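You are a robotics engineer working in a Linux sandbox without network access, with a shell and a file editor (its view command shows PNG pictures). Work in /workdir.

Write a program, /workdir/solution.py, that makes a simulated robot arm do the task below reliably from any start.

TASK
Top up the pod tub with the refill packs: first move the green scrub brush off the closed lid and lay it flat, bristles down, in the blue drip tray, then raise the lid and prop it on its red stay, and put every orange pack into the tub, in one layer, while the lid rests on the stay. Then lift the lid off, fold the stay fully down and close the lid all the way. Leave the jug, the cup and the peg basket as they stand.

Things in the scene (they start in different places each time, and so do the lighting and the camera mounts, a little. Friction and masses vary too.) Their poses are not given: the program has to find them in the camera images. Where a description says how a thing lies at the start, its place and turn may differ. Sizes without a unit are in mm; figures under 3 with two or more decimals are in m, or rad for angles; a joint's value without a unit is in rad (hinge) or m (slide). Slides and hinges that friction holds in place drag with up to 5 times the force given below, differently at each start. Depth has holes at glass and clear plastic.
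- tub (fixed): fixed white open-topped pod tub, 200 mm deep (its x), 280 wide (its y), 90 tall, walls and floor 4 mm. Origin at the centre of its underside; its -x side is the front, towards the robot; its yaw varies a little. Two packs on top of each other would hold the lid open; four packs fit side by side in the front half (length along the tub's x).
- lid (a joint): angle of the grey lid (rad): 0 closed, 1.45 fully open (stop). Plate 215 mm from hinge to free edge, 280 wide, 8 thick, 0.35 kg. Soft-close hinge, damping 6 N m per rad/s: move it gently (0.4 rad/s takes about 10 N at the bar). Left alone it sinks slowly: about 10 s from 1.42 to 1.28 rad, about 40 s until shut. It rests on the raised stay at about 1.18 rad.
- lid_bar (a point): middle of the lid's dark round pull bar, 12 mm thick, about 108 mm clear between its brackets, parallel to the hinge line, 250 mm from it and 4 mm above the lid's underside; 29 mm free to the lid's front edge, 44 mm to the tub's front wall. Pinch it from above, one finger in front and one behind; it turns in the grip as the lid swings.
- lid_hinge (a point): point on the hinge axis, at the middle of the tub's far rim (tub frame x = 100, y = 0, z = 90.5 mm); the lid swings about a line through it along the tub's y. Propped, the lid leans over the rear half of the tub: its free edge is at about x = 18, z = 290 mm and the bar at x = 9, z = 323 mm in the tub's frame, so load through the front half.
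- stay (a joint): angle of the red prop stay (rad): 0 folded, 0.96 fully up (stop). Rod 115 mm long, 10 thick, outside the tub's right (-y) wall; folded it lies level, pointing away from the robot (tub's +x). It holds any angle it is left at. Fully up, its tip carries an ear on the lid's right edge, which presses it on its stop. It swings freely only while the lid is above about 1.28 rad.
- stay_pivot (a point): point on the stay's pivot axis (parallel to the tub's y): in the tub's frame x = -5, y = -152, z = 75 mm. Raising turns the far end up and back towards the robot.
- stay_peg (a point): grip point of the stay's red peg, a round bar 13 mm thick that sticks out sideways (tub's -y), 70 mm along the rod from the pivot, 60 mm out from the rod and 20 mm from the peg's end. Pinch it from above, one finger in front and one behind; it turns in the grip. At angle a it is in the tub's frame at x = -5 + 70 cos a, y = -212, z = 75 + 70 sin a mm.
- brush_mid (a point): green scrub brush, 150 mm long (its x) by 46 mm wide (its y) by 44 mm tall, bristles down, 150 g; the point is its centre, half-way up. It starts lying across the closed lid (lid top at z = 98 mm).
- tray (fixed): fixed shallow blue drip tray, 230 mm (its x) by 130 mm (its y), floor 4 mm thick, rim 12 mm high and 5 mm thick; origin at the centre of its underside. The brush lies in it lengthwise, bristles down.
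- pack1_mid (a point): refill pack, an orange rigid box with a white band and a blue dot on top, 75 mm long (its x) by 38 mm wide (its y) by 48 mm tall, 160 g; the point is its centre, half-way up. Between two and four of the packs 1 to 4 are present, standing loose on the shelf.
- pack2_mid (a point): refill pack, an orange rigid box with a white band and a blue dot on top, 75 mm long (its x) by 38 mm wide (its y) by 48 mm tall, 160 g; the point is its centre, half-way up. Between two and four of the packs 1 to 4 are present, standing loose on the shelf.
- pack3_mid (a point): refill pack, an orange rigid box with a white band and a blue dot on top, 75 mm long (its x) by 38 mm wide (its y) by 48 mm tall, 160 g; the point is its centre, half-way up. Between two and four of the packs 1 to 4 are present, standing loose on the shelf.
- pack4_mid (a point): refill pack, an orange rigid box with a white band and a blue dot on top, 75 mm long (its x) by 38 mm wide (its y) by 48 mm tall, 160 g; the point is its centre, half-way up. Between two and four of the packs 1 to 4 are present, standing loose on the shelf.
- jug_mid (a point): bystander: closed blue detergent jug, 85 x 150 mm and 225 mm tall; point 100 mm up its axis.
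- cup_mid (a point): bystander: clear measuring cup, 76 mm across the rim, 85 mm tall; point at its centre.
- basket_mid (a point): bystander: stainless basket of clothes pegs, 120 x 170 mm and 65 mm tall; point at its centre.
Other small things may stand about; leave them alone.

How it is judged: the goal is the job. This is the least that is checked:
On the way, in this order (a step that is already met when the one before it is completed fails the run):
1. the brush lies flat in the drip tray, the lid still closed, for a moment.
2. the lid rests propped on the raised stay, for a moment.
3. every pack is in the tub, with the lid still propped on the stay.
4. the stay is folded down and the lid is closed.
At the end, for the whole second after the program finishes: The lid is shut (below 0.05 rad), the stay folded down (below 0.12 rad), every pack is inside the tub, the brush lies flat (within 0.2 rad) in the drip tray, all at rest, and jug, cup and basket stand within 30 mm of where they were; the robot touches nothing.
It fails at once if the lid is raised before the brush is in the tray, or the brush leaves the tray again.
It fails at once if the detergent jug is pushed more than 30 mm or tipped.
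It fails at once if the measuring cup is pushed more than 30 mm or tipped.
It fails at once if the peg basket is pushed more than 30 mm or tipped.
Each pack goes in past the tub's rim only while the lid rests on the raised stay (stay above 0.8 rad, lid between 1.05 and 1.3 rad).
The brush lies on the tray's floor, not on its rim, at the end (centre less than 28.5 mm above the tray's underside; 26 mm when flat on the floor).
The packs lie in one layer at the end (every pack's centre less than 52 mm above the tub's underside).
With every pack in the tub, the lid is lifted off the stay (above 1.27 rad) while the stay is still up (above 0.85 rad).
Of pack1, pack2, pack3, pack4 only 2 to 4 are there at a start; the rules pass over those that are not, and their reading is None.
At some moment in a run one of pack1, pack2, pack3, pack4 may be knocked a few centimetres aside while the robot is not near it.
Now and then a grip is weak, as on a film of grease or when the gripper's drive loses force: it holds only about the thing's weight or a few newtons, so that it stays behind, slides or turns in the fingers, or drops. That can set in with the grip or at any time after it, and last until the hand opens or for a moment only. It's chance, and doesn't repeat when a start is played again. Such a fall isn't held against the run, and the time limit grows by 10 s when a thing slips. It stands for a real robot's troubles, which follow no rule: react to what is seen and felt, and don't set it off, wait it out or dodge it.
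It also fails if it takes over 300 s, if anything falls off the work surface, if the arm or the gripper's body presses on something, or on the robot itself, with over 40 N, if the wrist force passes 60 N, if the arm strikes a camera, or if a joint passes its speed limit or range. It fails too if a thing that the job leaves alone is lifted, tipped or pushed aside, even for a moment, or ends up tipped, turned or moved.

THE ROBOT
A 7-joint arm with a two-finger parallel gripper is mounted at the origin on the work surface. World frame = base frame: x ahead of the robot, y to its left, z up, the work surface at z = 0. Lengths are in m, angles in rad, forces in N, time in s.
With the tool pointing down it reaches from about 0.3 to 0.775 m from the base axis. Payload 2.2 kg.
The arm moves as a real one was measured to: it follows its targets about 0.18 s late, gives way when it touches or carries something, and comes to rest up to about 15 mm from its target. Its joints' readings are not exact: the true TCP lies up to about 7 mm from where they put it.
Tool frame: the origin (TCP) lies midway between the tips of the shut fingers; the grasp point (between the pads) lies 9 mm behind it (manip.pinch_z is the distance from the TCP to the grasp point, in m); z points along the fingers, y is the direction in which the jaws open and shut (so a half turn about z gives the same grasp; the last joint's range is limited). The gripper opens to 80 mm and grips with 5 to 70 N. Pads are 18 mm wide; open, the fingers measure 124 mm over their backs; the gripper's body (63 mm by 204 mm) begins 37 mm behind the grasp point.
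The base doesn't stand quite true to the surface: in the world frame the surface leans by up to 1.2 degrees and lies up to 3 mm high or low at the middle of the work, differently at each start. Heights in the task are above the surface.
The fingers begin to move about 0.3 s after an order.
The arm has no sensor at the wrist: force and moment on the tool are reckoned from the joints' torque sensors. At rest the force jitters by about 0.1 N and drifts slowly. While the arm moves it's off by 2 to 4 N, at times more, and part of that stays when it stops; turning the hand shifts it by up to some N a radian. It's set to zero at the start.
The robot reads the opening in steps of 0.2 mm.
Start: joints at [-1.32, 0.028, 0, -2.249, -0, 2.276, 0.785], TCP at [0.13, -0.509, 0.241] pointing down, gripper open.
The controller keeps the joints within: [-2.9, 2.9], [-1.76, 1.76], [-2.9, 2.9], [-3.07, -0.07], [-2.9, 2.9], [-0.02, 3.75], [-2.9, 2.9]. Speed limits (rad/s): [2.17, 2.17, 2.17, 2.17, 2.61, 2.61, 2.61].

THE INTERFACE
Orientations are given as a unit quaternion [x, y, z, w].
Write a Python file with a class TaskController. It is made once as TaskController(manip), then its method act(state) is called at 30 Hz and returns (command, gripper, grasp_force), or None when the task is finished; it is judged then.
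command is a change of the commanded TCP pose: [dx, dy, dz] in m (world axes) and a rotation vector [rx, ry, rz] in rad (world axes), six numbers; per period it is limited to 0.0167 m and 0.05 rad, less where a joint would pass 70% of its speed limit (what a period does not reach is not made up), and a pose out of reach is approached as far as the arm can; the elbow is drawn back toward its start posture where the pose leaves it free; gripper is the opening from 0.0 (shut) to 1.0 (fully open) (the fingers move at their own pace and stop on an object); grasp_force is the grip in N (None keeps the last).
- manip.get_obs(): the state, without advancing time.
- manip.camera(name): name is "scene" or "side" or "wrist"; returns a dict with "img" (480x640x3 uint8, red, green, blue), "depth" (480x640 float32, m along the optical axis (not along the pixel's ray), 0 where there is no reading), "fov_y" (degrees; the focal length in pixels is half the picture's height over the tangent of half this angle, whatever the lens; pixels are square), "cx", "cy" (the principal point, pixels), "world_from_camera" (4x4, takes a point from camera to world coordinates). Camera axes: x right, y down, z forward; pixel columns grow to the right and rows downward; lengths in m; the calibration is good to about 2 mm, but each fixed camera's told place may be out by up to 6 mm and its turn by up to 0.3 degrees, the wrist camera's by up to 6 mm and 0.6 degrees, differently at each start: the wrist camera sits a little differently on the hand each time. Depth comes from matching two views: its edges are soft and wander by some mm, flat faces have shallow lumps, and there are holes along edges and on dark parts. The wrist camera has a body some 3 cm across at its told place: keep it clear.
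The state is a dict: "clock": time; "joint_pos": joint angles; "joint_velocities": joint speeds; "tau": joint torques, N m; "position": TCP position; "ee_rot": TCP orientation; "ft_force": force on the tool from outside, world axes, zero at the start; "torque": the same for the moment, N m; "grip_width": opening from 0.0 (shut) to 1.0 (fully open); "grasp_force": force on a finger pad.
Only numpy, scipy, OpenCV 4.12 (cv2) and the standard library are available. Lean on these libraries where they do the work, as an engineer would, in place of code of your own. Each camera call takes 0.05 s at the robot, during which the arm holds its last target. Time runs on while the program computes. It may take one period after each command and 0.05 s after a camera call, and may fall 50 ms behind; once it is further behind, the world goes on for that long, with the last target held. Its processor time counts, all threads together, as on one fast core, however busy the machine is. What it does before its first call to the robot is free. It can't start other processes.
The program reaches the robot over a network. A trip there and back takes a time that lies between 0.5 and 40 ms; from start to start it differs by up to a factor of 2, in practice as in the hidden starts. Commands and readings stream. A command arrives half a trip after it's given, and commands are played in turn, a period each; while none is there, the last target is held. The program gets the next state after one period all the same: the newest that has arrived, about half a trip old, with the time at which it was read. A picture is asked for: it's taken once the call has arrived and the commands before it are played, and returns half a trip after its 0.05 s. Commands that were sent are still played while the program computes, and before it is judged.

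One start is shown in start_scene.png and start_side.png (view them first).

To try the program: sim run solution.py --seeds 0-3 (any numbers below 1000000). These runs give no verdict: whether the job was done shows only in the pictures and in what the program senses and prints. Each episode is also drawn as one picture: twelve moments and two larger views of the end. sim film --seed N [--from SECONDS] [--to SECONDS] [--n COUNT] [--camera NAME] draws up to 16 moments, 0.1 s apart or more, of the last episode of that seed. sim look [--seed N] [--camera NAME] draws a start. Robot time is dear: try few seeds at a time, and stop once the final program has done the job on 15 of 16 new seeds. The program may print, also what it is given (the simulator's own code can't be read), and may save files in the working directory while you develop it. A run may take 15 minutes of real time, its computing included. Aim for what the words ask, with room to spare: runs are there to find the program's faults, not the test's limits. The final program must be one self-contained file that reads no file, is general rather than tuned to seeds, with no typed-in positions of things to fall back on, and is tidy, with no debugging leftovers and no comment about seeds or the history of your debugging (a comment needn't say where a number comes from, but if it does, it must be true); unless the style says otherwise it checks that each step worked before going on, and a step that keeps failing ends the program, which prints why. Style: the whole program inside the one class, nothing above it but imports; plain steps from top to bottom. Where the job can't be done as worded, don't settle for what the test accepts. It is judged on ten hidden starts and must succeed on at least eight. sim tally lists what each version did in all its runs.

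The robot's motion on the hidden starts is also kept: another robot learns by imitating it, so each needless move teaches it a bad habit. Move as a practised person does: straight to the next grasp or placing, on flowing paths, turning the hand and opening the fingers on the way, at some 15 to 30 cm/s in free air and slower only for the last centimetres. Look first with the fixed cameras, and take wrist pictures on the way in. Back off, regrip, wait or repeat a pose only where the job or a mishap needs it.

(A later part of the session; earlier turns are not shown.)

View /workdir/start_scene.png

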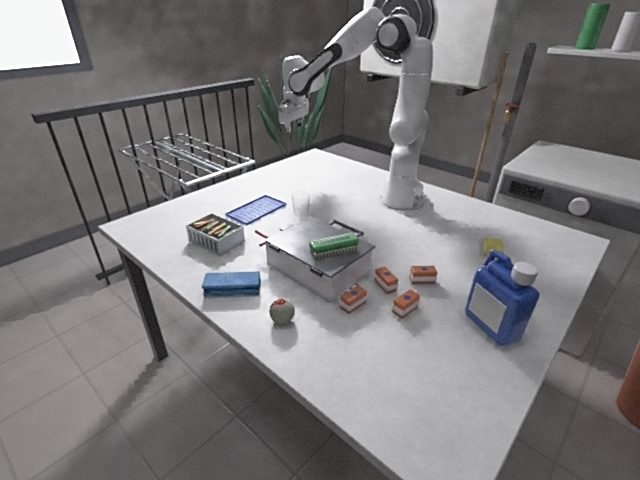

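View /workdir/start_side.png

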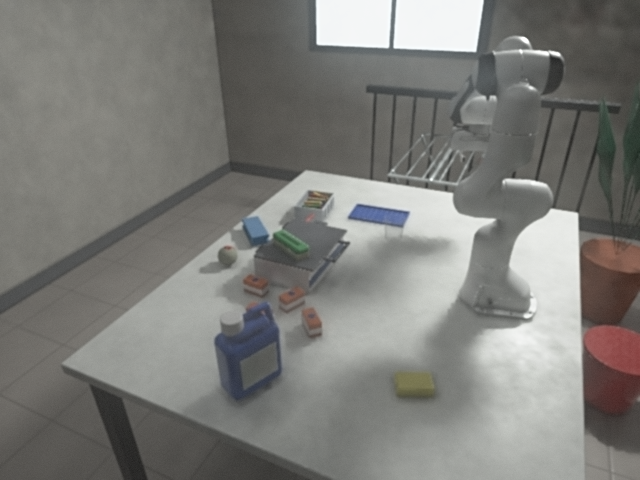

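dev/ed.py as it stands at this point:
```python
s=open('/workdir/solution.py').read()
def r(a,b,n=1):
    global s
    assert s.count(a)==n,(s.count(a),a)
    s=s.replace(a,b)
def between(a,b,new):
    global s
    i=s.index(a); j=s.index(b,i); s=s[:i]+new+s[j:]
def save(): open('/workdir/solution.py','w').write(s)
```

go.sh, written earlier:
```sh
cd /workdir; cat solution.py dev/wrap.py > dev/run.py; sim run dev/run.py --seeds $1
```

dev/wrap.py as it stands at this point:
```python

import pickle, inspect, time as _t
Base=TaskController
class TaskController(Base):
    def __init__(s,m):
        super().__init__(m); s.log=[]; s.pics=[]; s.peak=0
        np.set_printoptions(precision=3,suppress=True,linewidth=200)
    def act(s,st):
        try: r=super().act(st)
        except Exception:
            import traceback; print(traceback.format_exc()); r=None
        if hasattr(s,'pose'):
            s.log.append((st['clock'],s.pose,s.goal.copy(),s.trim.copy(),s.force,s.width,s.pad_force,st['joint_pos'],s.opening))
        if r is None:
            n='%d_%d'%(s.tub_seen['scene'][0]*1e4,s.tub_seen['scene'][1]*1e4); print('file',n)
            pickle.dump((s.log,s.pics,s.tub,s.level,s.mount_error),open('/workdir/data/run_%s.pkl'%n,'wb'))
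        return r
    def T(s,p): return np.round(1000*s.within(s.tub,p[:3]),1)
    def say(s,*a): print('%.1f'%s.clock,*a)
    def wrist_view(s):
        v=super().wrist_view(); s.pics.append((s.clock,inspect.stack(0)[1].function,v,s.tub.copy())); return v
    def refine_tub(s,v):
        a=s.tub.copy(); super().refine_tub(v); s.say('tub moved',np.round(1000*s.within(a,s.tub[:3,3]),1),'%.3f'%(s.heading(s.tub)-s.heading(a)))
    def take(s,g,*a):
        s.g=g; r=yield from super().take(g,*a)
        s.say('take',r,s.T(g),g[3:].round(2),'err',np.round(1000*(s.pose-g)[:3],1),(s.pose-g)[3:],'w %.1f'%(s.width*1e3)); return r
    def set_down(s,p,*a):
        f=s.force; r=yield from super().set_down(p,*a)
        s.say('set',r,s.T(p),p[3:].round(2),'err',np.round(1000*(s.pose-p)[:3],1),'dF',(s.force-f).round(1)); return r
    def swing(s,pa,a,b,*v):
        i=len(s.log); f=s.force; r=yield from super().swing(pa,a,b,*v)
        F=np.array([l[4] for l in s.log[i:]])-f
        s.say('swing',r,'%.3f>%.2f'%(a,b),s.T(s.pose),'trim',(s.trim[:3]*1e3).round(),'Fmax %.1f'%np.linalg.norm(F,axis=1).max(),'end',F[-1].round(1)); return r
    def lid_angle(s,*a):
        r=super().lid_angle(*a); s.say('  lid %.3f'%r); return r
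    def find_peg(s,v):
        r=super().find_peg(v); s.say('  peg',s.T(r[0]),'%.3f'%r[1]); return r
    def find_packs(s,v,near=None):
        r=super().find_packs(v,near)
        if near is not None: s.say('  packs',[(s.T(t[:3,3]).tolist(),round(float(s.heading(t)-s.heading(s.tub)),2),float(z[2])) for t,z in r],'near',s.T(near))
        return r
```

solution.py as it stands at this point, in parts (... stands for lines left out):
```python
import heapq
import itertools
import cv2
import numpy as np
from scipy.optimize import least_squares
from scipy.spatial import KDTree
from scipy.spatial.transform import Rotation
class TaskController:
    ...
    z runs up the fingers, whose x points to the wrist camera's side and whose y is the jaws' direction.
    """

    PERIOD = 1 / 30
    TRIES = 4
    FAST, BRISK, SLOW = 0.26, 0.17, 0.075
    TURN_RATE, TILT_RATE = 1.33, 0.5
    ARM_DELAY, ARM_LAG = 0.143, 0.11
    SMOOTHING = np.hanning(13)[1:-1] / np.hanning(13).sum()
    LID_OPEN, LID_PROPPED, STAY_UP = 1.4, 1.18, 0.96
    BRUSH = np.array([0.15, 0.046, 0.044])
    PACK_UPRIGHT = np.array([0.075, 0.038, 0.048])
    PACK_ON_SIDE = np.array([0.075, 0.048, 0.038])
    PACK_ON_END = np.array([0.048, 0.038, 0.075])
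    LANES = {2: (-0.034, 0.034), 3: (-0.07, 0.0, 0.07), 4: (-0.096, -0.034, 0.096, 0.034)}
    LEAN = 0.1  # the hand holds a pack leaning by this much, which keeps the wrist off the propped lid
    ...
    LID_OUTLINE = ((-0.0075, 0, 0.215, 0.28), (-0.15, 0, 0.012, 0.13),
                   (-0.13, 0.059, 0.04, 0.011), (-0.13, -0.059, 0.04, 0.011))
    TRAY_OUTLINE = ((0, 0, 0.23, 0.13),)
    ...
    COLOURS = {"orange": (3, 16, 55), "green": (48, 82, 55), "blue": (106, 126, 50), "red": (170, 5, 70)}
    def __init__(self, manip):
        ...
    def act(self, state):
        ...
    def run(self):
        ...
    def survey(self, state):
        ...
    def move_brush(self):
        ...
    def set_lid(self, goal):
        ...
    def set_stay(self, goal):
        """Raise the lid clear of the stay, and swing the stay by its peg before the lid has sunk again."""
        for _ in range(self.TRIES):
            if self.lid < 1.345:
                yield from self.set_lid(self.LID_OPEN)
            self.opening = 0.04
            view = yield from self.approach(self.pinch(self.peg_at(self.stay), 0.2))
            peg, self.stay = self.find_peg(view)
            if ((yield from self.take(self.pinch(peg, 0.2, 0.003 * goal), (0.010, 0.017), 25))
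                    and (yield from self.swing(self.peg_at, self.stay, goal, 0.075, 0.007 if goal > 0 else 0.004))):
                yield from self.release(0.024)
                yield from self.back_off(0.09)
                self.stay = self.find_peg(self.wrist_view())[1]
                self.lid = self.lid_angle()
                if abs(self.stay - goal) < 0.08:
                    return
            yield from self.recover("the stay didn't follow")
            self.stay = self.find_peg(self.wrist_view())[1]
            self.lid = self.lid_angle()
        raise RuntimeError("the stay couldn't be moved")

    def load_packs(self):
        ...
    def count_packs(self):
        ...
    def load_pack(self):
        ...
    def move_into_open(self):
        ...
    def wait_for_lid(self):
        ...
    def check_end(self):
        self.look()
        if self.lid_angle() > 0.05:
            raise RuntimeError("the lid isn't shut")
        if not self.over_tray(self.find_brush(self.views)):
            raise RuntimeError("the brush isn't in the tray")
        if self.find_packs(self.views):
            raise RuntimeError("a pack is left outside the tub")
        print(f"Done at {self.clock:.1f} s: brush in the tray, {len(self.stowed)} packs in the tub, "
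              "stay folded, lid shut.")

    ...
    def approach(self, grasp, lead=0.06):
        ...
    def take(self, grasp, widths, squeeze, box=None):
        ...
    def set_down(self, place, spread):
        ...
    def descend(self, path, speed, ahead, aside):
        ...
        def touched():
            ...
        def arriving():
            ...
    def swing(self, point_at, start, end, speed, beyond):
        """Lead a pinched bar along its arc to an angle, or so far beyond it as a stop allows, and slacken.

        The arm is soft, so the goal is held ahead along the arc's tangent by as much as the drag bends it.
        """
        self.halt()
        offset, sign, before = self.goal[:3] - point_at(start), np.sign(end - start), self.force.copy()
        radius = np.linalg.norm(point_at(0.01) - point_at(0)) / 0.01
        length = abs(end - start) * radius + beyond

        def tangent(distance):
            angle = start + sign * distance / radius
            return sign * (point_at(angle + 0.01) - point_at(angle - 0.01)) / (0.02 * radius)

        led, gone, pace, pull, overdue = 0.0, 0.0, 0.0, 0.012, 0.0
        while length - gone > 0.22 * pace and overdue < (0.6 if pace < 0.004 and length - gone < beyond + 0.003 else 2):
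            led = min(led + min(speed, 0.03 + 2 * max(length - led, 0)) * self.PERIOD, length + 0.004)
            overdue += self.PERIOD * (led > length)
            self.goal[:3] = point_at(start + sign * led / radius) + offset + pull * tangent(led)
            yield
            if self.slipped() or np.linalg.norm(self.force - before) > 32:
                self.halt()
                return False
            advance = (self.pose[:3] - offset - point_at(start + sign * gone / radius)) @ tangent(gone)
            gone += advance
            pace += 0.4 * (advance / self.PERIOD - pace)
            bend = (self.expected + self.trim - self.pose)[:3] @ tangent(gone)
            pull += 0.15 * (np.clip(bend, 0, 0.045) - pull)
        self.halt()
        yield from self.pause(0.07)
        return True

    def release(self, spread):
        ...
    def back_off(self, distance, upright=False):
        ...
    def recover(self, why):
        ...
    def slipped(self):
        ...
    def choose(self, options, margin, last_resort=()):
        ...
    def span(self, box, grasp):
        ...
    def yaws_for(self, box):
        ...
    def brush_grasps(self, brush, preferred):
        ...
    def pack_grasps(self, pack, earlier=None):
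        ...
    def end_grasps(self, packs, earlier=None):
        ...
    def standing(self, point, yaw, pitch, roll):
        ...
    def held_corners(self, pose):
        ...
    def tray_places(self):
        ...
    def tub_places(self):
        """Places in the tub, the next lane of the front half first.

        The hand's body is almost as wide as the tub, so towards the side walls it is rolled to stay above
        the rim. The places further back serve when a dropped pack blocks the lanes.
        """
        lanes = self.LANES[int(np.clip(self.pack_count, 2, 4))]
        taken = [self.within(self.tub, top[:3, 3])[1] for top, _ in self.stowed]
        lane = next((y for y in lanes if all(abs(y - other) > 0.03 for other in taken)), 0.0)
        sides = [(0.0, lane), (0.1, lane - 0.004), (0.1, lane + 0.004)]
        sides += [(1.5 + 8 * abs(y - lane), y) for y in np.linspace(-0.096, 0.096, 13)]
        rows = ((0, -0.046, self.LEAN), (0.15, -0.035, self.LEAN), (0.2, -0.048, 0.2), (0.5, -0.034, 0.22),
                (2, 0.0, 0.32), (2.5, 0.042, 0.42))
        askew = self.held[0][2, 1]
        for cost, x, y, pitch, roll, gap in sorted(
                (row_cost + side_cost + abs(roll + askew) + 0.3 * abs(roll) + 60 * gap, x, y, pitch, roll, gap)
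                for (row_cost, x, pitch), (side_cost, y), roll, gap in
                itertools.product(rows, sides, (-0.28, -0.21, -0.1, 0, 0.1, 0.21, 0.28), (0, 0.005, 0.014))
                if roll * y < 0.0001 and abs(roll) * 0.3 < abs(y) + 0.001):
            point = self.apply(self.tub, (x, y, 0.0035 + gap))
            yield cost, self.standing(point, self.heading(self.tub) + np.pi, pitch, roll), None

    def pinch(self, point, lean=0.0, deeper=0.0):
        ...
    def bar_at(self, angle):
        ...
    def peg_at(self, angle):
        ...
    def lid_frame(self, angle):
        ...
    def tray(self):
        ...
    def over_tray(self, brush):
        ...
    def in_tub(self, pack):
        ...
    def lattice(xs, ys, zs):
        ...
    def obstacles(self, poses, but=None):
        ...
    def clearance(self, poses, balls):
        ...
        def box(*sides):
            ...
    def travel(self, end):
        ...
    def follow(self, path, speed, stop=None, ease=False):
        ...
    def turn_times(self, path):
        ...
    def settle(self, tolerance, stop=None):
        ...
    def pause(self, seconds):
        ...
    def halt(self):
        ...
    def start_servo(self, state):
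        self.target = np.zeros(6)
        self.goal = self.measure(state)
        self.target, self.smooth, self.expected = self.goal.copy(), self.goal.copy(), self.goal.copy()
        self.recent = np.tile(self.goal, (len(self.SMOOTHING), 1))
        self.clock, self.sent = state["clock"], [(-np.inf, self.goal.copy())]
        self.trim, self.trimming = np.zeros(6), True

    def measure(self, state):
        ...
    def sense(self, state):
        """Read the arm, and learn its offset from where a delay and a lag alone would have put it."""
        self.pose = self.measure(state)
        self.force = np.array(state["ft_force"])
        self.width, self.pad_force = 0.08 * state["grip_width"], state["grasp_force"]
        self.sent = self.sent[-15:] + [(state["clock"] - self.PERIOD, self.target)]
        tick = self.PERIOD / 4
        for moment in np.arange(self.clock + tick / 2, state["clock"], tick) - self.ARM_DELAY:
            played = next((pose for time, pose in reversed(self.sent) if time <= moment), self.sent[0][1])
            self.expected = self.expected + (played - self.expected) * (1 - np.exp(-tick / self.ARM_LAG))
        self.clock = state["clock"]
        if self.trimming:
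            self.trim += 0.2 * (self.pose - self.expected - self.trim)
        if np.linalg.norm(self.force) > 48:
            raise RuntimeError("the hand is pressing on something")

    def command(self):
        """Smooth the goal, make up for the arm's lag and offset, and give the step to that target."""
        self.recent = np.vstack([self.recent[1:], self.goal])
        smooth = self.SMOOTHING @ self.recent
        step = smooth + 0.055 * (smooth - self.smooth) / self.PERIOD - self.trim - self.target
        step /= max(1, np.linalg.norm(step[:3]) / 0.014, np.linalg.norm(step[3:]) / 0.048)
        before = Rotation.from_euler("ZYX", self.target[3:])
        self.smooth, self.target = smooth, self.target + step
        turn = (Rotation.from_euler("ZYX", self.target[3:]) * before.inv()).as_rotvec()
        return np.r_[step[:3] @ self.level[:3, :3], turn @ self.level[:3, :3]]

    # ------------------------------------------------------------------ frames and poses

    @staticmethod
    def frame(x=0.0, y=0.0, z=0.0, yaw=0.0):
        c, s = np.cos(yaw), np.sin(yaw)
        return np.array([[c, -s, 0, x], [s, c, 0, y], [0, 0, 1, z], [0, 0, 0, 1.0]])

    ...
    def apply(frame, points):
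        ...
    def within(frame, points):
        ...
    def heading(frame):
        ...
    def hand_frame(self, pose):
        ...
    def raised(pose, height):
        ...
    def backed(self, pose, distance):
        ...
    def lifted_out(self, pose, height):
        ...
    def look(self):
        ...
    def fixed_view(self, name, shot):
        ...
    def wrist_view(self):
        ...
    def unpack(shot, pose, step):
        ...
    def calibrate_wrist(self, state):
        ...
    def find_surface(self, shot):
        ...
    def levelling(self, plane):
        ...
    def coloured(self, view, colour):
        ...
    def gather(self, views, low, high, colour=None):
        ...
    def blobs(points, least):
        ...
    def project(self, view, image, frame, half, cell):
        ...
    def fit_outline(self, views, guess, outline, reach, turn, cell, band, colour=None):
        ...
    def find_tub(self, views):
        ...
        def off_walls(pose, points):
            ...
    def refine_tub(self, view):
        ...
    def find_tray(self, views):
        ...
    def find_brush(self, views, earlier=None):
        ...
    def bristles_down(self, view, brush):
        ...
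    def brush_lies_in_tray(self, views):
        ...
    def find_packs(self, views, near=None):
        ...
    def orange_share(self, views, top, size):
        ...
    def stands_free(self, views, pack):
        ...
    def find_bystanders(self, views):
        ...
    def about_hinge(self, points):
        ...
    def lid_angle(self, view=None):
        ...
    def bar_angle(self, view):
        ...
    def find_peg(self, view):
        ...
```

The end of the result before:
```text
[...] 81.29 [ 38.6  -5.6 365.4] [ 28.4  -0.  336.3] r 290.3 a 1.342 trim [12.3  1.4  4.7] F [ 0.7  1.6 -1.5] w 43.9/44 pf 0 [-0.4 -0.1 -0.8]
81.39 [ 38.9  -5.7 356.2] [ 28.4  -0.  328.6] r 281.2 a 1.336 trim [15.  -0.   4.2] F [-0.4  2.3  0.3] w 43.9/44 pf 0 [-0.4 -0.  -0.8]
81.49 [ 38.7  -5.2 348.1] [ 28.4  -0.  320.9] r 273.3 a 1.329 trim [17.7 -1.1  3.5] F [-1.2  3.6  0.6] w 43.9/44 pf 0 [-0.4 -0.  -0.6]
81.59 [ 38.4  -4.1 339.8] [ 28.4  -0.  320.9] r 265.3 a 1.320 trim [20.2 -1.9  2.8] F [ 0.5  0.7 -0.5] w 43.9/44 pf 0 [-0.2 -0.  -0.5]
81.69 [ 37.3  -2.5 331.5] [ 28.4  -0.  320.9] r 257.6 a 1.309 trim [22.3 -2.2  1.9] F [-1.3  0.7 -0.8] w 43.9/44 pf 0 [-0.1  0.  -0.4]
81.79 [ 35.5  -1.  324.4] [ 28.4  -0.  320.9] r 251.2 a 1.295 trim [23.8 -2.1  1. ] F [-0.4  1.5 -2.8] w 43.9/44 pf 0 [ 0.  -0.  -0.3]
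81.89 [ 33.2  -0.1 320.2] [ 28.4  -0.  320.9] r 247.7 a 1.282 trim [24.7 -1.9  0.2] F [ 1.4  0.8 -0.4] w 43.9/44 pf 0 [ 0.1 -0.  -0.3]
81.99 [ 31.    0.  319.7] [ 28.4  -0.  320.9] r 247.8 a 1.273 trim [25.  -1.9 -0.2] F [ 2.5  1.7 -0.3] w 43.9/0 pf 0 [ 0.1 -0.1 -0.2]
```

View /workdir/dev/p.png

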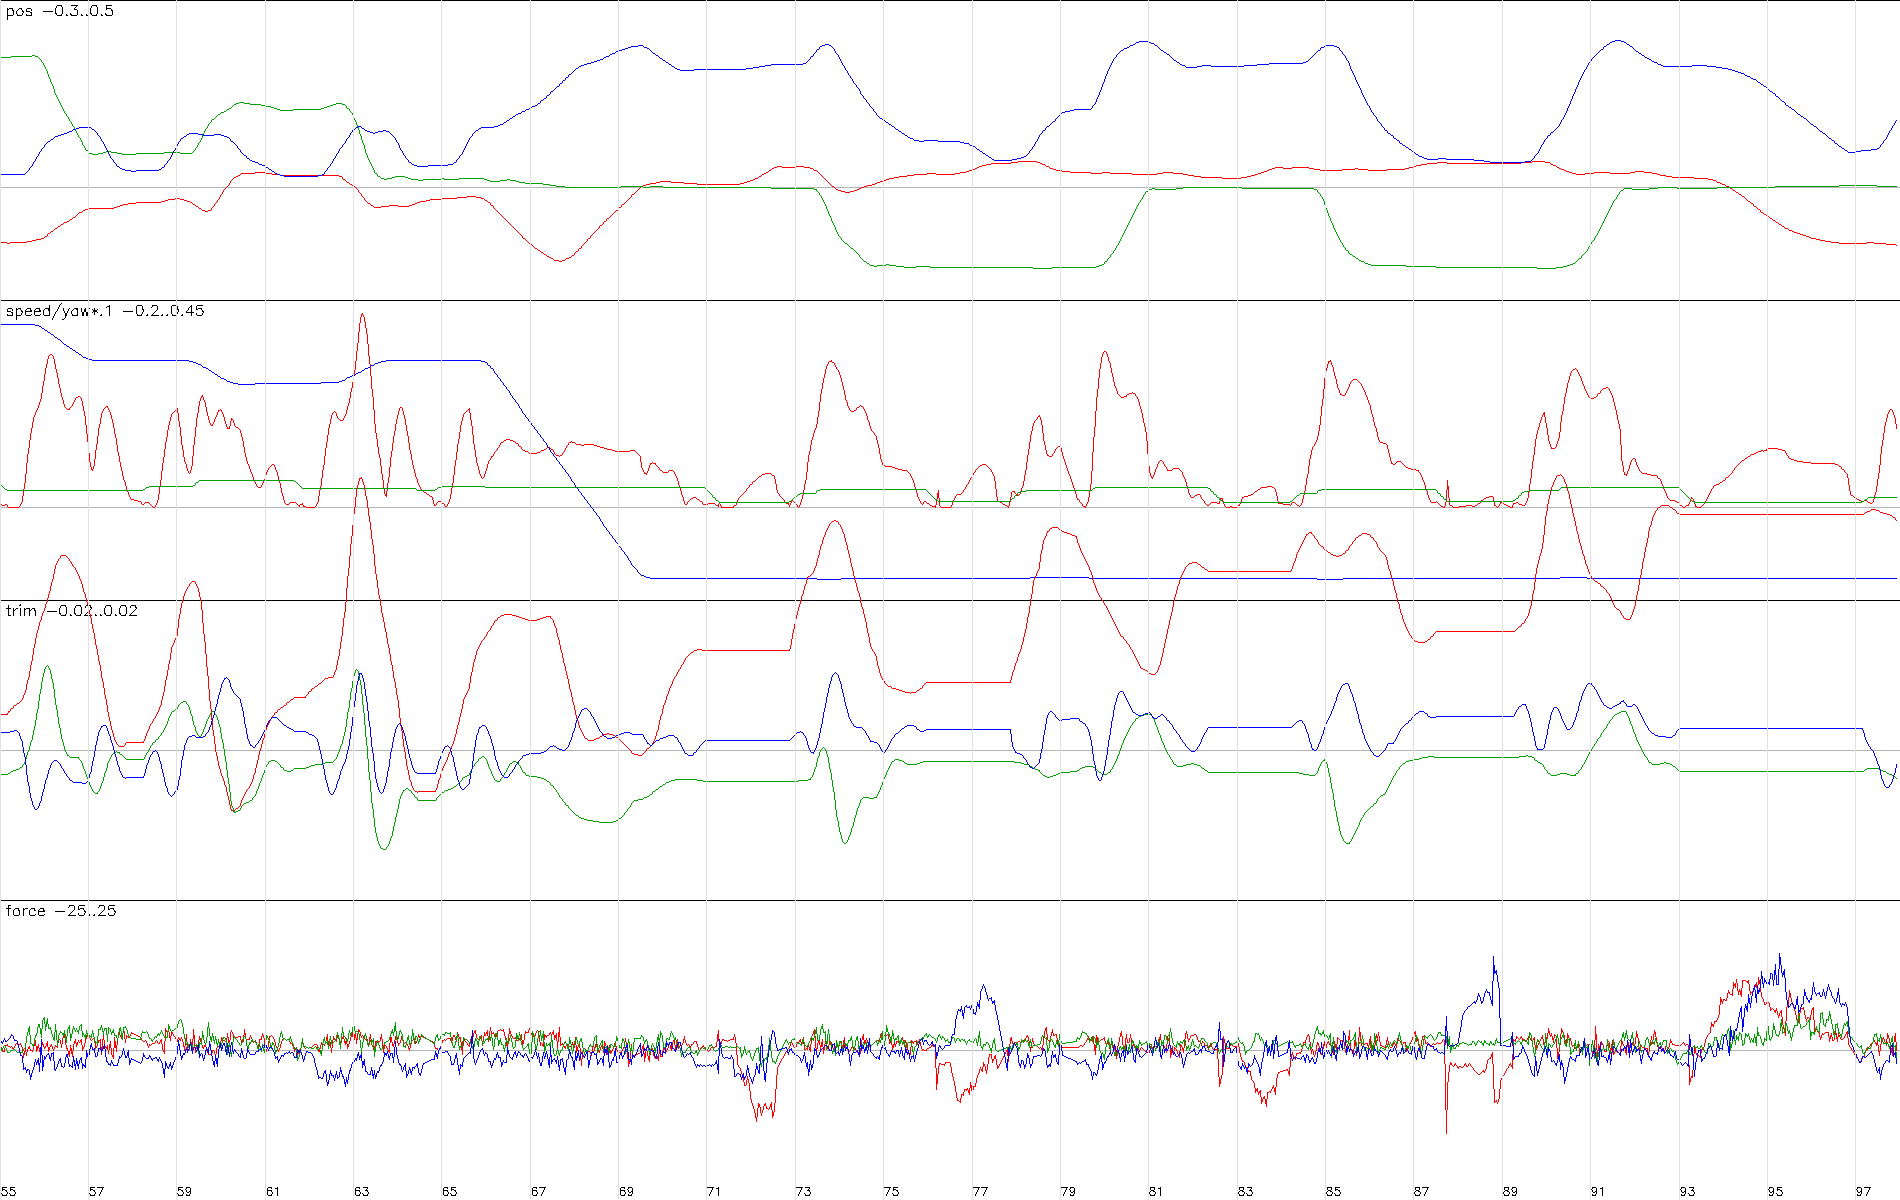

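```bash
cd /workdir/dev; cat > fr.py <<'E'
import pickle,glob,numpy as np
from scipy.spatial.transform import Rotation as R
np.set_printoptions(precision=4,suppress=True,linewidth=200)
DH=((0,.333,0),(0,0,-1),(0,.316,1),(.0825,0,1),(-.0825,.384,-1),(0,0,1),(.088,0,1))
def fk(q):
    T=np.eye(4);Z=[];O=[]
    for (a,d,s),t in zip(DH,q):
        ca=1-abs(s);c,n=np.cos(t),np.sin(t)
        T=T@np.array([[c,-n,0,a],[n*ca,c*ca,-s,-s*d],[n*s,c*s,ca,ca*d],[0,0,0,1]]);Z.append(T[:3,2]);O.append(T[:3,3])
    p=O[-1]+.2192*Z[-1];Z=np.array(Z)
    return p,np.vstack([np.cross(Z,p-np.array(O)).T,Z.T])
log,pics,tub,L=pickle.load(open(glob.glob('../data/ex*')[0],'rb'))
print(max(np.linalg.norm(fk(l[0]['joint_pos'])[0]-l[0]['position']) for l in log))
def rot(a): return R.from_euler('ZYX',a)
def fit(t,Q,D,hp):
    J=np.array([fk(q)[1] for q in Q]); V=np.gradient(Q,t,axis=0)
    for w in(.001,.004,.01):
        h=np.zeros(7);H=[h]
        for dq in np.diff(Q,axis=0): h=np.clip(h+dq/w,-1,1);H.append(h)
        H=np.array(H); W=np.array([1,1,1,.3,.3,.3])
        X=np.concatenate([-J*H[:,None],-J*V[:,None]],2)*W[:,None];y=D*W
        if hp:
            from scipy.ndimage import uniform_filter1d as uf
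            from scipy.signal import lfilter
            X=lfilter([.2],[1,-.8],X,axis=0); X=(X-uf(X,120,axis=0))[hp[0]];y=(y-uf(y,120,axis=0))[hp[0]]
        k=np.linalg.lstsq(X.reshape(-1,14),y.ravel(),rcond=None)[0]
        print(w,k[:7],k[7:].round(3),(y.std(0)*1e3).round(1),((y-X@k).std(0)*1e3).round(1))
t=np.array([l[0]['clock'] for l in log]);t[0]=t[1]-1/30;r=np.array([l[1] for l in log]);Q=np.array([l[0]['joint_pos'] for l in log])
m=r[0].copy();D=[np.zeros(6)]
for i in range(1,len(t)):
    u=np.array([np.interp((t[i]+t[i-1])/2-.16,t,r[:,j]) for j in range(4)]);m+=(u-m)*(1-np.exp(-(t[i]-t[i-1])/.11))
    st=log[i][0];D.append(np.r_[st['position']-m[:3],(R.from_quat(st['ee_rot'])*(R.from_euler('z',m[3])*R.from_euler('x',np.pi)).inv()).as_rotvec()])
fit(t,Q,np.array(D),None)
E
python3 fr.py
```

```text
7.870063977598499e-16
0.001 [0.0011 0.0014 0.0003 0.0047 0.0081 0.0068 0.0209] [-0.02   0.081 -0.016  0.064  0.037  0.116 -0.003] [6.4 3.2 2.4 2.9 3.1 5.4] [3.3 2.1 2.1 2.8 1.8 1.4]
0.004 [ 0.0006  0.0003 -0.0004  0.0043  0.0073  0.0066  0.0208] [-0.017  0.085 -0.014  0.066  0.043  0.12  -0.002] [6.4 3.2 2.4 2.9 3.1 5.4] [3.5 2.1 2.1 2.8 1.9 1.4]
0.01 [-0.0002 -0.0002 -0.0015  0.0042  0.0069  0.0059  0.0208] [-0.013  0.087 -0.01   0.066  0.05   0.124 -0.002] [6.4 3.2 2.4 2.9 3.1 5.4] [3.5 2.1 2.1 2.8 2.  1.5]
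```

```bash
cd /workdir/dev; cat >> fr.py <<'E'
print()
from scipy.ndimage import gaussian_filter1d as gf
J=np.array([fk(q)[1] for q in Q]); V=np.gradient(Q,t,axis=0); A=gf(np.gradient(V,t,axis=0),1,axis=0)
h=np.zeros(7);H=[h]
for dq in np.diff(Q,axis=0): h=np.clip(h+dq/.0005,-1,1);H.append(h)
H=np.array(H);W=np.array([1,1,1,.3,.3,.3])
for de in(.04,.07,.1,.13,.16,.19):
    D=[]
    for i in range(len(t)):
        m=np.array([np.interp(t[i]-de,t,r[:,j]) for j in range(4)]);st=log[i][0]
        D.append(np.r_[st['position']-m[:3],(R.from_quat(st['ee_rot'])*(R.from_euler('z',m[3])*R.from_euler('x',np.pi)).inv()).as_rotvec()])
    y=np.array(D)*W
    for fs in([H,V],[H,V,A,H*0+1]):
        X=np.concatenate([-J*f[:,None] for f in fs],2)*W[:,None]
        k=np.linalg.lstsq(X.reshape(-1,X.shape[2]),y.ravel(),rcond=None)[0]
        print(de,((y-X@k).std(0)*1e3).round(1));print(k.reshape(-1,7))
E
python3 fr.py | tail -n +6
```

```text
0.04 [5.9 4.6 4.1 3.3 2.9 3.5]
[[ 0.0007 -0.0002 -0.0004  0.0033  0.0051  0.0043  0.0193]
 [ 0.2046  0.3038  0.2175  0.2885  0.2931  0.3688  0.2306]]
0.04 [4.5 2.9 3.1 3.  2.4 2.3]
[[ 0.0013  0.0002  0.0007  0.0026  0.0054  0.0032  0.0173]
 [ 0.2098  0.2995  0.1967  0.2911  0.274   0.3698  0.2297]
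 [ 0.0201  0.0315  0.0206  0.0233  0.0104  0.0296  0.0189]
 [-0.0119 -0.0037  0.0082 -0.0077  0.0025  0.008  -0.0115]]
0.07 [5.  3.8 3.6 3.2 2.8 2.7]
[[ 0.0009  0.0001 -0.0001  0.0036  0.0057  0.0049  0.0194]
 [ 0.1762  0.2764  0.1843  0.2614  0.2575  0.3354  0.2006]]
0.07 [4.  2.4 2.7 3.  2.2 2. ]
[[ 0.0012  0.0005  0.0005  0.0029  0.0059  0.0038  0.0176]
 [ 0.1822  0.2741  0.1684  0.2651  0.2441  0.3399  0.1999]
 [ 0.0158  0.0261  0.0164  0.0183  0.0071  0.0246  0.0132]
 [-0.0127 -0.0035  0.0089 -0.0072  0.0024  0.0074 -0.0112]]
0.1 [4.3 3.1 3.2 3.1 2.6 2.1]
[[0.0011 0.0005 0.0002 0.0038 0.0062 0.0053 0.0196]
 [0.1473 0.2485 0.1515 0.2337 0.2224 0.302  0.1704]]
0.1 [3.7 2.1 2.4 2.9 2.1 1.8]
[[ 0.0011  0.0007  0.0004  0.0032  0.0064  0.0043  0.018 ]
 [ 0.154   0.2482  0.1399  0.2384  0.2143  0.3097  0.1699]
 [ 0.0119  0.0209  0.0127  0.0135  0.004   0.0198  0.008 ]
 [-0.0133 -0.0034  0.0094 -0.0067  0.0024  0.007  -0.011 ]]
0.13 [3.8 2.6 2.8 3.  2.4 1.7]
[[0.0013 0.0008 0.0004 0.004  0.0067 0.0058 0.0199]
 [0.118  0.2201 0.119  0.2052 0.1878 0.2686 0.14  ]]
0.13 [3.4 1.9 2.2 2.8 2.  1.7]
[[ 0.0011  0.0009  0.0004  0.0034  0.0069  0.0048  0.0184]
 [ 0.125   0.2216  0.1112  0.2109  0.1842  0.2792  0.1397]
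 [ 0.0083  0.0159  0.0096  0.009   0.0012  0.0151  0.0034]
 [-0.0136 -0.0032  0.0098 -0.0064  0.0024  0.0066 -0.0109]]
0.16 [3.5 2.2 2.6 3.  2.3 1.6]
[[0.0015 0.0011 0.0007 0.0042 0.0071 0.0061 0.0202]
 [0.0884 0.1909 0.087  0.176  0.1534 0.2352 0.1095]]
0.16 [3.2 1.7 2.1 2.8 2.  1.6]
[[ 0.0011  0.0011  0.0004  0.0036  0.0074  0.0053  0.0188]
 [ 0.0956  0.1941  0.0824  0.1823  0.1536  0.2482  0.1093]
 [ 0.0053  0.0113  0.0072  0.0048 -0.0014  0.0107 -0.0004]
 [-0.0138 -0.0031  0.01   -0.0061  0.0024  0.0062 -0.0108]]
0.19 [3.4 1.9 2.4 2.9 2.1 1.7]
[[0.0016 0.0014 0.0009 0.0044 0.0076 0.0065 0.0204]
 [0.0585 0.161  0.0557 0.146  0.1194 0.2017 0.0789]]
0.19 [3.1 1.6 2.1 2.7 1.9 1.5]
[[ 0.0011  0.0012  0.0004  0.0038  0.0078  0.0057  0.0191]
 [ 0.0658  0.1655  0.0533  0.1529  0.1224  0.2166  0.0787]
 [ 0.003   0.0072  0.0054  0.0011 -0.0035  0.0065 -0.0033]
 [-0.0139 -0.0031  0.0102 -0.0058  0.0024  0.0059 -0.0107]]
```

```bash
cd /workdir/dev; python3 - <<'E'
from ed import *
r("""    ARM_DELAY, ARM_LAG = 0.143, 0.11
""","""    # The arm's links as modified Denavit-Hartenberg (a, d, sine of the twist), and the TCP's distance from the last.
    LINKS = ((0, 0.333, 0), (0, 0, -1), (0, 0.316, 1), (0.0825, 0, 1), (-0.0825, 0.384, -1), (0, 0, 1), (0.088, 0, 1))
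    TOOL_LENGTH = 0.2192
    JOINT_SPEEDS = np.array([2.17, 2.17, 2.17, 2.17, 2.61, 2.61, 2.61])
    # How the arm was measured to trail its target: a delay, and each joint's lag (s) and dead band (rad).
    ARM_DELAY, ARM_LAG = 0.143, 0.1
    JOINT_LAGS = np.array([0.09, 0.19, 0.085, 0.18, 0.15, 0.24, 0.11])
    DEAD_BANDS = np.array([0.001, 0.001, 0.0005, 0.0036, 0.0065, 0.005, 0.017])
""")
between("    def command(self)","    # ------------------------------------------------------------------ frames",'''    def jacobian(self):
        """The change of the hand's pose per turn of each joint."""
        link, axes, origins = np.eye(4), [], []
        for (a, d, twist), angle in zip(self.LINKS, self.joints):
            c, s, flat = np.cos(angle), np.sin(angle), 1 - abs(twist)
            link = link @ [[c, -s, 0, a], [s * flat, c * flat, -twist, -twist * d],
                           [s * twist, c * twist, flat, flat * d], [0, 0, 0, 1]]
            axes.append(link[:3, 2])
            origins.append(link[:3, 3])
        tcp = origins[-1] + self.TOOL_LENGTH * axes[-1]
        angle_axes = np.c_[(0, 0, 1), self.frame(yaw=self.pose[3])[:3, 1], self.hand_frame(self.pose)[:3, 0]]
        return np.vstack([np.cross(axes, tcp - origins).T, np.linalg.solve(angle_axes, np.transpose(axes))])

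    def command(self):
        """Smooth the goal, even out the joints' lags and dead bands, and step to that target within the limits."""
        self.recent = np.vstack([self.recent[1:], self.goal])
        smooth, jacobian = self.SMOOTHING @ self.recent, self.jacobian()
        inverse = np.linalg.pinv(jacobian)
        turns = inverse @ (smooth - self.smooth)
        self.senses = np.clip(self.senses + turns / 0.003, -1, 1)
        self.lead = jacobian @ ((self.JOINT_LAGS - self.ARM_LAG) * turns / self.PERIOD + self.DEAD_BANDS * self.senses)
        step = smooth + self.lead - self.trim - self.target
        step /= max(1, np.linalg.norm(step[:3]) / 0.015, np.linalg.norm(step[3:]) / 0.048,
                    np.abs(inverse @ step / self.JOINT_SPEEDS).max() / (0.62 * self.PERIOD))
        before = Rotation.from_euler("ZYX", self.target[3:])
        self.smooth, self.target = smooth, self.target + step
        turn = (Rotation.from_euler("ZYX", self.target[3:]) * before.inv()).as_rotvec()
        return np.r_[step[:3] @ self.level[:3, :3], turn @ self.level[:3, :3]]

''')
r("self.trim, self.trimming = np.zeros(6), True","self.trim, self.trimming = np.zeros(6), True\n        self.lead, self.senses = np.zeros(6), np.zeros(7)")
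r("self.PERIOD, self.target)]","self.PERIOD, self.target - self.lead)]")
r("""        self.force = np.array(state["ft_force"])""","""        self.force, self.joints = np.array(state["ft_force"]), state["joint_pos"]""")
r("self.trim += 0.2 *","self.trim += 0.17 *")
r("""        while length - gone > 0.22 * pace and overdue < (0.6 if pace < 0.004 and length - gone < beyond + 0.003 else 2):
""","""        while length - gone > (0 if beyond else 0.12 * pace) and overdue < 2:
""")
r("""            pull += 0.15 * (np.clip(bend, 0, 0.045) - pull)
""","""            pull += 0.15 * (np.clip(bend, 0, 0.045) - pull)
            if overdue > 0.4 and pace < 0.004 and length - gone < beyond + 0.002:
                break
""")
r("""        if not self.over_tray(self.find_brush(self.views)):
            raise RuntimeError("the brush isn't in the tray")
""","")
r("""        sides = [(0.0, lane), (0.1, lane - 0.004), (0.1, lane + 0.004)]
""","""        sides = [(45 * abs(shift), lane + shift) for shift in np.linspace(-0.012, 0.012, 7)]
""")
r("+ 60 * gap","+ 100 * gap")
r("0.3 * abs(roll)","0.2 * abs(roll)")
r("self.pinch(peg, 0.2, 0.003 * goal)","self.pinch(peg, 0.2, 0.002 * goal)")
r("0.007 if goal > 0 else 0.004","0.006 if goal > 0 else 0.004")
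save()
w=open('wrap.py').read().replace("st['joint_pos'],s.opening))","st['joint_pos'],s.opening,s.target.copy(),s.smooth.copy()))")
open('wrap.py','w').write(w)
E
cd ..; time sh dev/go.sh 34,26
```

```text
seed 34: ran (86.93 s, 0.43 s of it while the program computed)
  peaks (forces smoothed over 0.04 s; joint_speed as a share of its limit): {'wrist_N': 14.33, 'joint_speed': 0.63}
  printed:
    3.7 tub moved [13.1 -8.6  0.7] -0.019
    5.4 take True [-12.1 -10.5 122.2] [-1.22  0.    0.  ] err [ 0.9 -1.2 -0.3] [-0.004 -0.015 -0.005] w 45.6
    9.6 set True [-233.3 -494.5   28.3] [0.11 0.   0.  ] err [0.9 1.  0.1] dF [2.1 0.5 2.6]
    12.8 tub moved [-4.9  5.1  0.3] 0.020
    14.3 take True [-150.     0.    81.5] [-1.54  0.    0.  ] err [-0.1 -0.5  2.9] [-0.002 -0.005 -0.005] w 11.2
    18.2 swing True 0.000>1.40 [ 55.2  -5.5 335.1] trim [ 1.  1. -1.] Fmax 20.5 end [-9.  -1.7  2.8]
    18.6   lid 1.406
    20.7   peg [  63.  -212.    76.5] 0.023
    22.4 take True [  65.2 -212.    66. ] [-1.54  0.    0.2 ] err [-0.4  0.1  3.1] [-0.001  0.007 -0.003] w 12.4
    24.2 swing True 0.023>0.96 [  33.2 -211.9  131.3] trim [-6.  2.  1.] Fmax 20.9 end [ 15.4  -2.9 -10.8]
    25.1   peg [  32.8 -212.   132.4] 0.960
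    25.1   lid 1.326
    28.3   packs [([-52.8, 256.6, 47.5], 1.13, 0.048)] near [-55.2 258.7  47.2]
    29.9 take True [-52.8 256.6  33.5] [1.16 0.1  0.  ] err [ 1.8 -0.6  4.1] [ 0.006  0.008 -0.011] w 37.3
    29.9   lid 1.326
    29.9   lid 1.234
    34.5 set True [-45.8 -88.1  45. ] [3.17 0.1  0.21] err [ 0.5 -1.   1.3] dF [ 0.3 -0.2  3.6]
    35.1   packs [([-46.8, -95.1, 51.1], -0.03, 0.048)] near [-45.8 -88.1  45. ]
    37.0   packs [([-200.2, 244.0, 47.2], 0.87, 0.048)] near [-192.8  246.7   49.2]
    38.7 take True [-200.2  244.    33.2] [4.05 0.1  0.  ] err [1.3 0.6 3.1] [ 0.004 -0.002  0.004] w 37.3
    38.7   lid 1.184
    42.5 set True [-44.8 -30.3  42.4] [3.17 0.1  0.1 ] err [0.1 0.2 1.2] dF [-0.7 -2.7  2.5]
    43.2   packs [([-44.5, -32.9, 51.2], -0.01, 0.048)] near [-44.8 -30.3  42.4]
    45.2   packs [([-152.4, 347.1, 47.7], 0.79, 0.048)] near [-149.1  346.7   47. ]
    46.8 take True [-152.4  347.1   33.7] [3.97 0.1  0.  ] err [0.5 0.5 3.7] [-0.005 -0.001  0.002] w 37.3
    46.8   lid 1.186
    50.4 set True [-45.2  88.2  44.4] [ 3.17  0.1  -0.21] err [0.  1.  0.9] dF [3.1 0.4 1.1]
    51.0   packs [([-45.2, 95.9, 50.8], 0.03, 0.048)] near [-45.2  88.2  44.4]
    52.5   packs [([27.8, 207.6, 48.5], -0.47, 0.048)] near [ 31.1 209.7  51.4]
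    54.1 take True [ 27.8 207.6  31.3] [2.7  0.1  0.27] err [1.5 0.3 4.9] [-0.003 -0.     0.004] w 39.8
    54.1   lid 1.183
    54.6 s: a pack didn't get into the tub; looking again.
    56.7   packs [([27.9, 209.2, 48.6], -0.55, 0.048)] near [ 31.4 207.4  50.9]
    58.4 take True [ 27.9 209.2  31.3] [2.63 0.1  0.27] err [1.2 0.3 4.2] [-0.003  0.002  0.002] w 39.8
    58.4   lid 1.186
    62.0 set True [-45.   27.   40.7] [3.17 0.1  0.  ] err [0.4 0.2 1.5] dF [-1.7  1.3  2.2]
    62.7   packs [([-45.9, 37.8, 51.0], 0.01, 0.048)] near [-45.   27.   40.7]
    68.2 take True [  7.4   0.  313.3] [-1.54  0.    0.  ] err [0.3 0.7 1.2] [-0.     0.003 -0.004] w 11.2
    69.5 swing True 1.175>1.40 [ 58.4  -0.1 329.6] trim [-0. -3. -3.] Fmax 12.7 end [-8.  -3.1  3.1]
    69.9   lid 1.411
    71.7   peg [  33.1 -212.   132.5] 0.960
    73.4 take True [  34.9 -212.   123.8] [-1.54  0.    0.2 ] err [0.1 0.3 2.8] [-0.     0.008  0.   ] w 12.4
    75.6 swing True 0.960>0.00 [  65.5 -211.3   64.4] trim [-11.  -1.   1.] Fmax 9.2 end [ 2.  -1.1  5.9]
    76.5   peg [  62.9 -212.    75.5] 0.007
    76.5   lid 1.334
    80.2 take True [ 33.7  -0.  322.8] [-1.54  0.    0.  ] err [-3.8 -1.2  3.1] [-0.002 -0.006 -0.   ] w 11.2
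    84.1 swing True 1.287>0.00 [-149.9    3.8   85.2] trim [ 3. -4. -3.] Fmax 17.2 end [-0.6  1.1 16.6]
    84.5   lid -0.003
    85.2   lid -0.006
    Done at 85.2 s: brush in the tray, 4 packs in the tub, stay folded, lid shut.
    file 6091_678
seed 26: ran (94.05 s, 0.2 s of it while the program computed)
  peaks (forces smoothed over 0.04 s; joint_speed as a share of its limit): {'wrist_N': 14.07, 'joint_speed': 0.66}
  printed:
    3.6 tub moved [ 5.6 -8.5  8.3] -0.025
    5.3 take True [-43.9 -14.6 122.1] [-1.09  0.    0.  ] err [ 0.7 -1.2  1.8] [-0.    -0.014 -0.007] w 45.6
    9.2 set True [ -46.9 -489.1   30.3] [-0.09  0.    0.  ] err [ 0.2 -0.2  1.5] dF [-0.6 -0.4  0.6]
    12.3 tub moved [-4.5  2.8  0.9] 0.017
    13.9 take True [-150.    -0.    81.5] [-1.53  0.    0.  ] err [-0.8 -0.5  4.2] [-0.003 -0.002 -0.   ] w 11.2
    17.8 swing True 0.000>1.40 [ 54.5  -3.7 336.3] trim [-0.  1. -2.] Fmax 20.1 end [-8.8 -1.4 -1.6]
    18.1   lid 1.388
    20.1   peg [  64.3 -212.    76.4] 0.020
    21.8 take True [  66.5 -212.    65.9] [-1.53  0.    0.2 ] err [-1.1  0.4  3. ] [-0.002  0.009 -0.003] w 12.4
    23.7 swing True 0.020>0.96 [  33.8 -211.8  131.6] trim [-6.  2.  0.] Fmax 13.7 end [11.5  1.9 -4.4]
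    24.6   peg [  34.1 -212.   132.3] 0.960
    24.6   lid 1.324
    27.8   packs [([-97.1, 221.2, 46.1], -1.19, 0.048)] near [-94.4 220.9  46.8]
    29.4 take True [-97.1 221.2  32.1] [1.99 0.1  0.  ] err [ 2.4 -0.6  3.7] [ 0.008  0.016 -0.003] w 37.3
    29.4   lid 1.324
    29.4   lid 1.240
    33.5 set True [-43.7 -88.2  44.7] [3.18 0.1  0.21] err [ 0.3 -0.7  1.7] dF [ 3.1 -3.9  0. ]
    34.1   packs [([-47.3, -93.6, 50.4], -0.02, 0.048)] near [-43.7 -88.2  44.7]
    35.9   packs [([-226.9, 176.0, 45.6], -1.2, 0.048)] near [-220.7  169.2   45.2]
    37.6 take True [-226.9  176.    31.6] [1.98 0.1  0.  ] err [1.  0.3 3.3] [-0.001  0.004  0.   ] w 37.3
    37.6   lid 1.178
    41.3 set True [-45.7 -30.3  42.6] [3.18 0.1  0.1 ] err [0.2 0.1 1.4] dF [ 0.2 -0.4  4.5]
    42.0   packs [([-46.3, -31.9, 50.6], -0.04, 0.048)] near [-45.7 -30.3  42.6]
    44.1   packs [([-191.3, 363.4, 46.3], -1.07, 0.048)] near [-188.   364.6   49.4]
    45.8 take True [-191.3  363.4   32.3] [2.11 0.1  0.  ] err [1.  1.  4.4] [0.001 0.003 0.   ] w 37.3
    45.8   lid 1.179
    49.5 set True [-46.2  88.   45. ] [ 3.18  0.1  -0.21] err [1.2 1.5 3.5] dF [-0.1 -1.2  0. ]
    50.2   packs [([-46.3, 95.8, 50.2], 0.02, 0.048)] near [-46.2  88.   45. ]
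    53.5   packs [([-72.9, 419.5, 46.6], 0.01, 0.048)] near [-67.3 418.8  49. ]
    56.7 take True [-73.  424.2  31. ] [ 1.62 -0.55  0.  ] err [-0.2  0.9  3.5] [-0.003  0.    -0.001] w 74.2
    58.2 set True [-35.3 362.7  31. ] [ 1.62 -0.55  0.  ] err [-2.8  4.9  5. ] dF [-1.   0.2  0.7]
    60.3   packs [([-38.7, 363.2, 46.9], 0.01, 0.048)] near [-51.1 360.6  49.6]
    62.0 take True [-38.7 363.2  31.2] [ 3.19  0.1  -0.14] err [1.4 0.7 4.5] [-0.009  0.003  0.   ] w 38.1
    62.0   lid 1.177
    62.5 s: a pack didn't get into the tub; looking again.
    64.5   packs [([-38.8, 366.5, 46.9], 0.04, 0.048)] near [-34.9 366.4  48.5]
    66.1 take True [-38.8 366.5  31.3] [ 3.22  0.1  -0.14] err [0.6 0.5 4.6] [0.001 0.001 0.002] w 38.1
    66.1   lid 1.177
    70.0 set True [-45.3  30.6  42.1] [ 3.18  0.1  -0.1 ] err [0.3 0.6 1.1] dF [ 0.3 -1.8  3.6]
    70.6   packs [([-46.4, 28.7, 50.4], -0.01, 0.048)] near [-45.3  30.6  42.1]
    76.1 take True [  7.3  -0.  313.2] [-1.53  0.    0.  ] err [-0.3  0.6  2.3] [-0.002  0.005 -0.004] w 11.2
    77.4 swing True 1.175>1.40 [ 58.3   0.3 330.7] trim [ 3.  1. -3.] Fmax 11.7 end [-6.1 -2.5 -5.8]
    77.8   lid 1.398
    79.6   peg [  34.3 -212.   132.4] 0.960
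    81.3 take True [  36.  -212.   123.7] [-1.53  0.    0.2 ] err [-0.2  0.5  2.9] [-0.     0.007  0.001] w 12.4
    83.1 swing True 0.960>0.00 [  65.7 -211.1   67.9] trim [-6.  3.  0.] Fmax 9.8 end [0.6 1.1 8.6]
    84.0   peg [  63.8 -212.    76.9] 0.028
    84.0   lid 1.335
    87.6 take True [ 36.4  -0.  323.5] [-1.53  0.    0.  ] err [-3.5 -1.9  3. ] [ 0.002 -0.013 -0.001] w 11.2
    91.5 swing True 1.298>0.00 [-150.9    1.4   85. ] trim [ 7.  0. -4.] Fmax 16.1 end [ 7.3 -1.2  1.4]
    91.8   lid -0.007
    92.6   lid -0.006
    Done at 92.6 s: brush in the tray, 4 packs in the tub, stay folded, lid shut.
    file 5981_722
seed 26 drawn, picture: /workdir/pics/film_44_26.png
seed 34 drawn, picture: /workdir/pics/film_44_34.png
2 run

real	2m23.216s
user	0m0.037s
sys	0m0.011s
```

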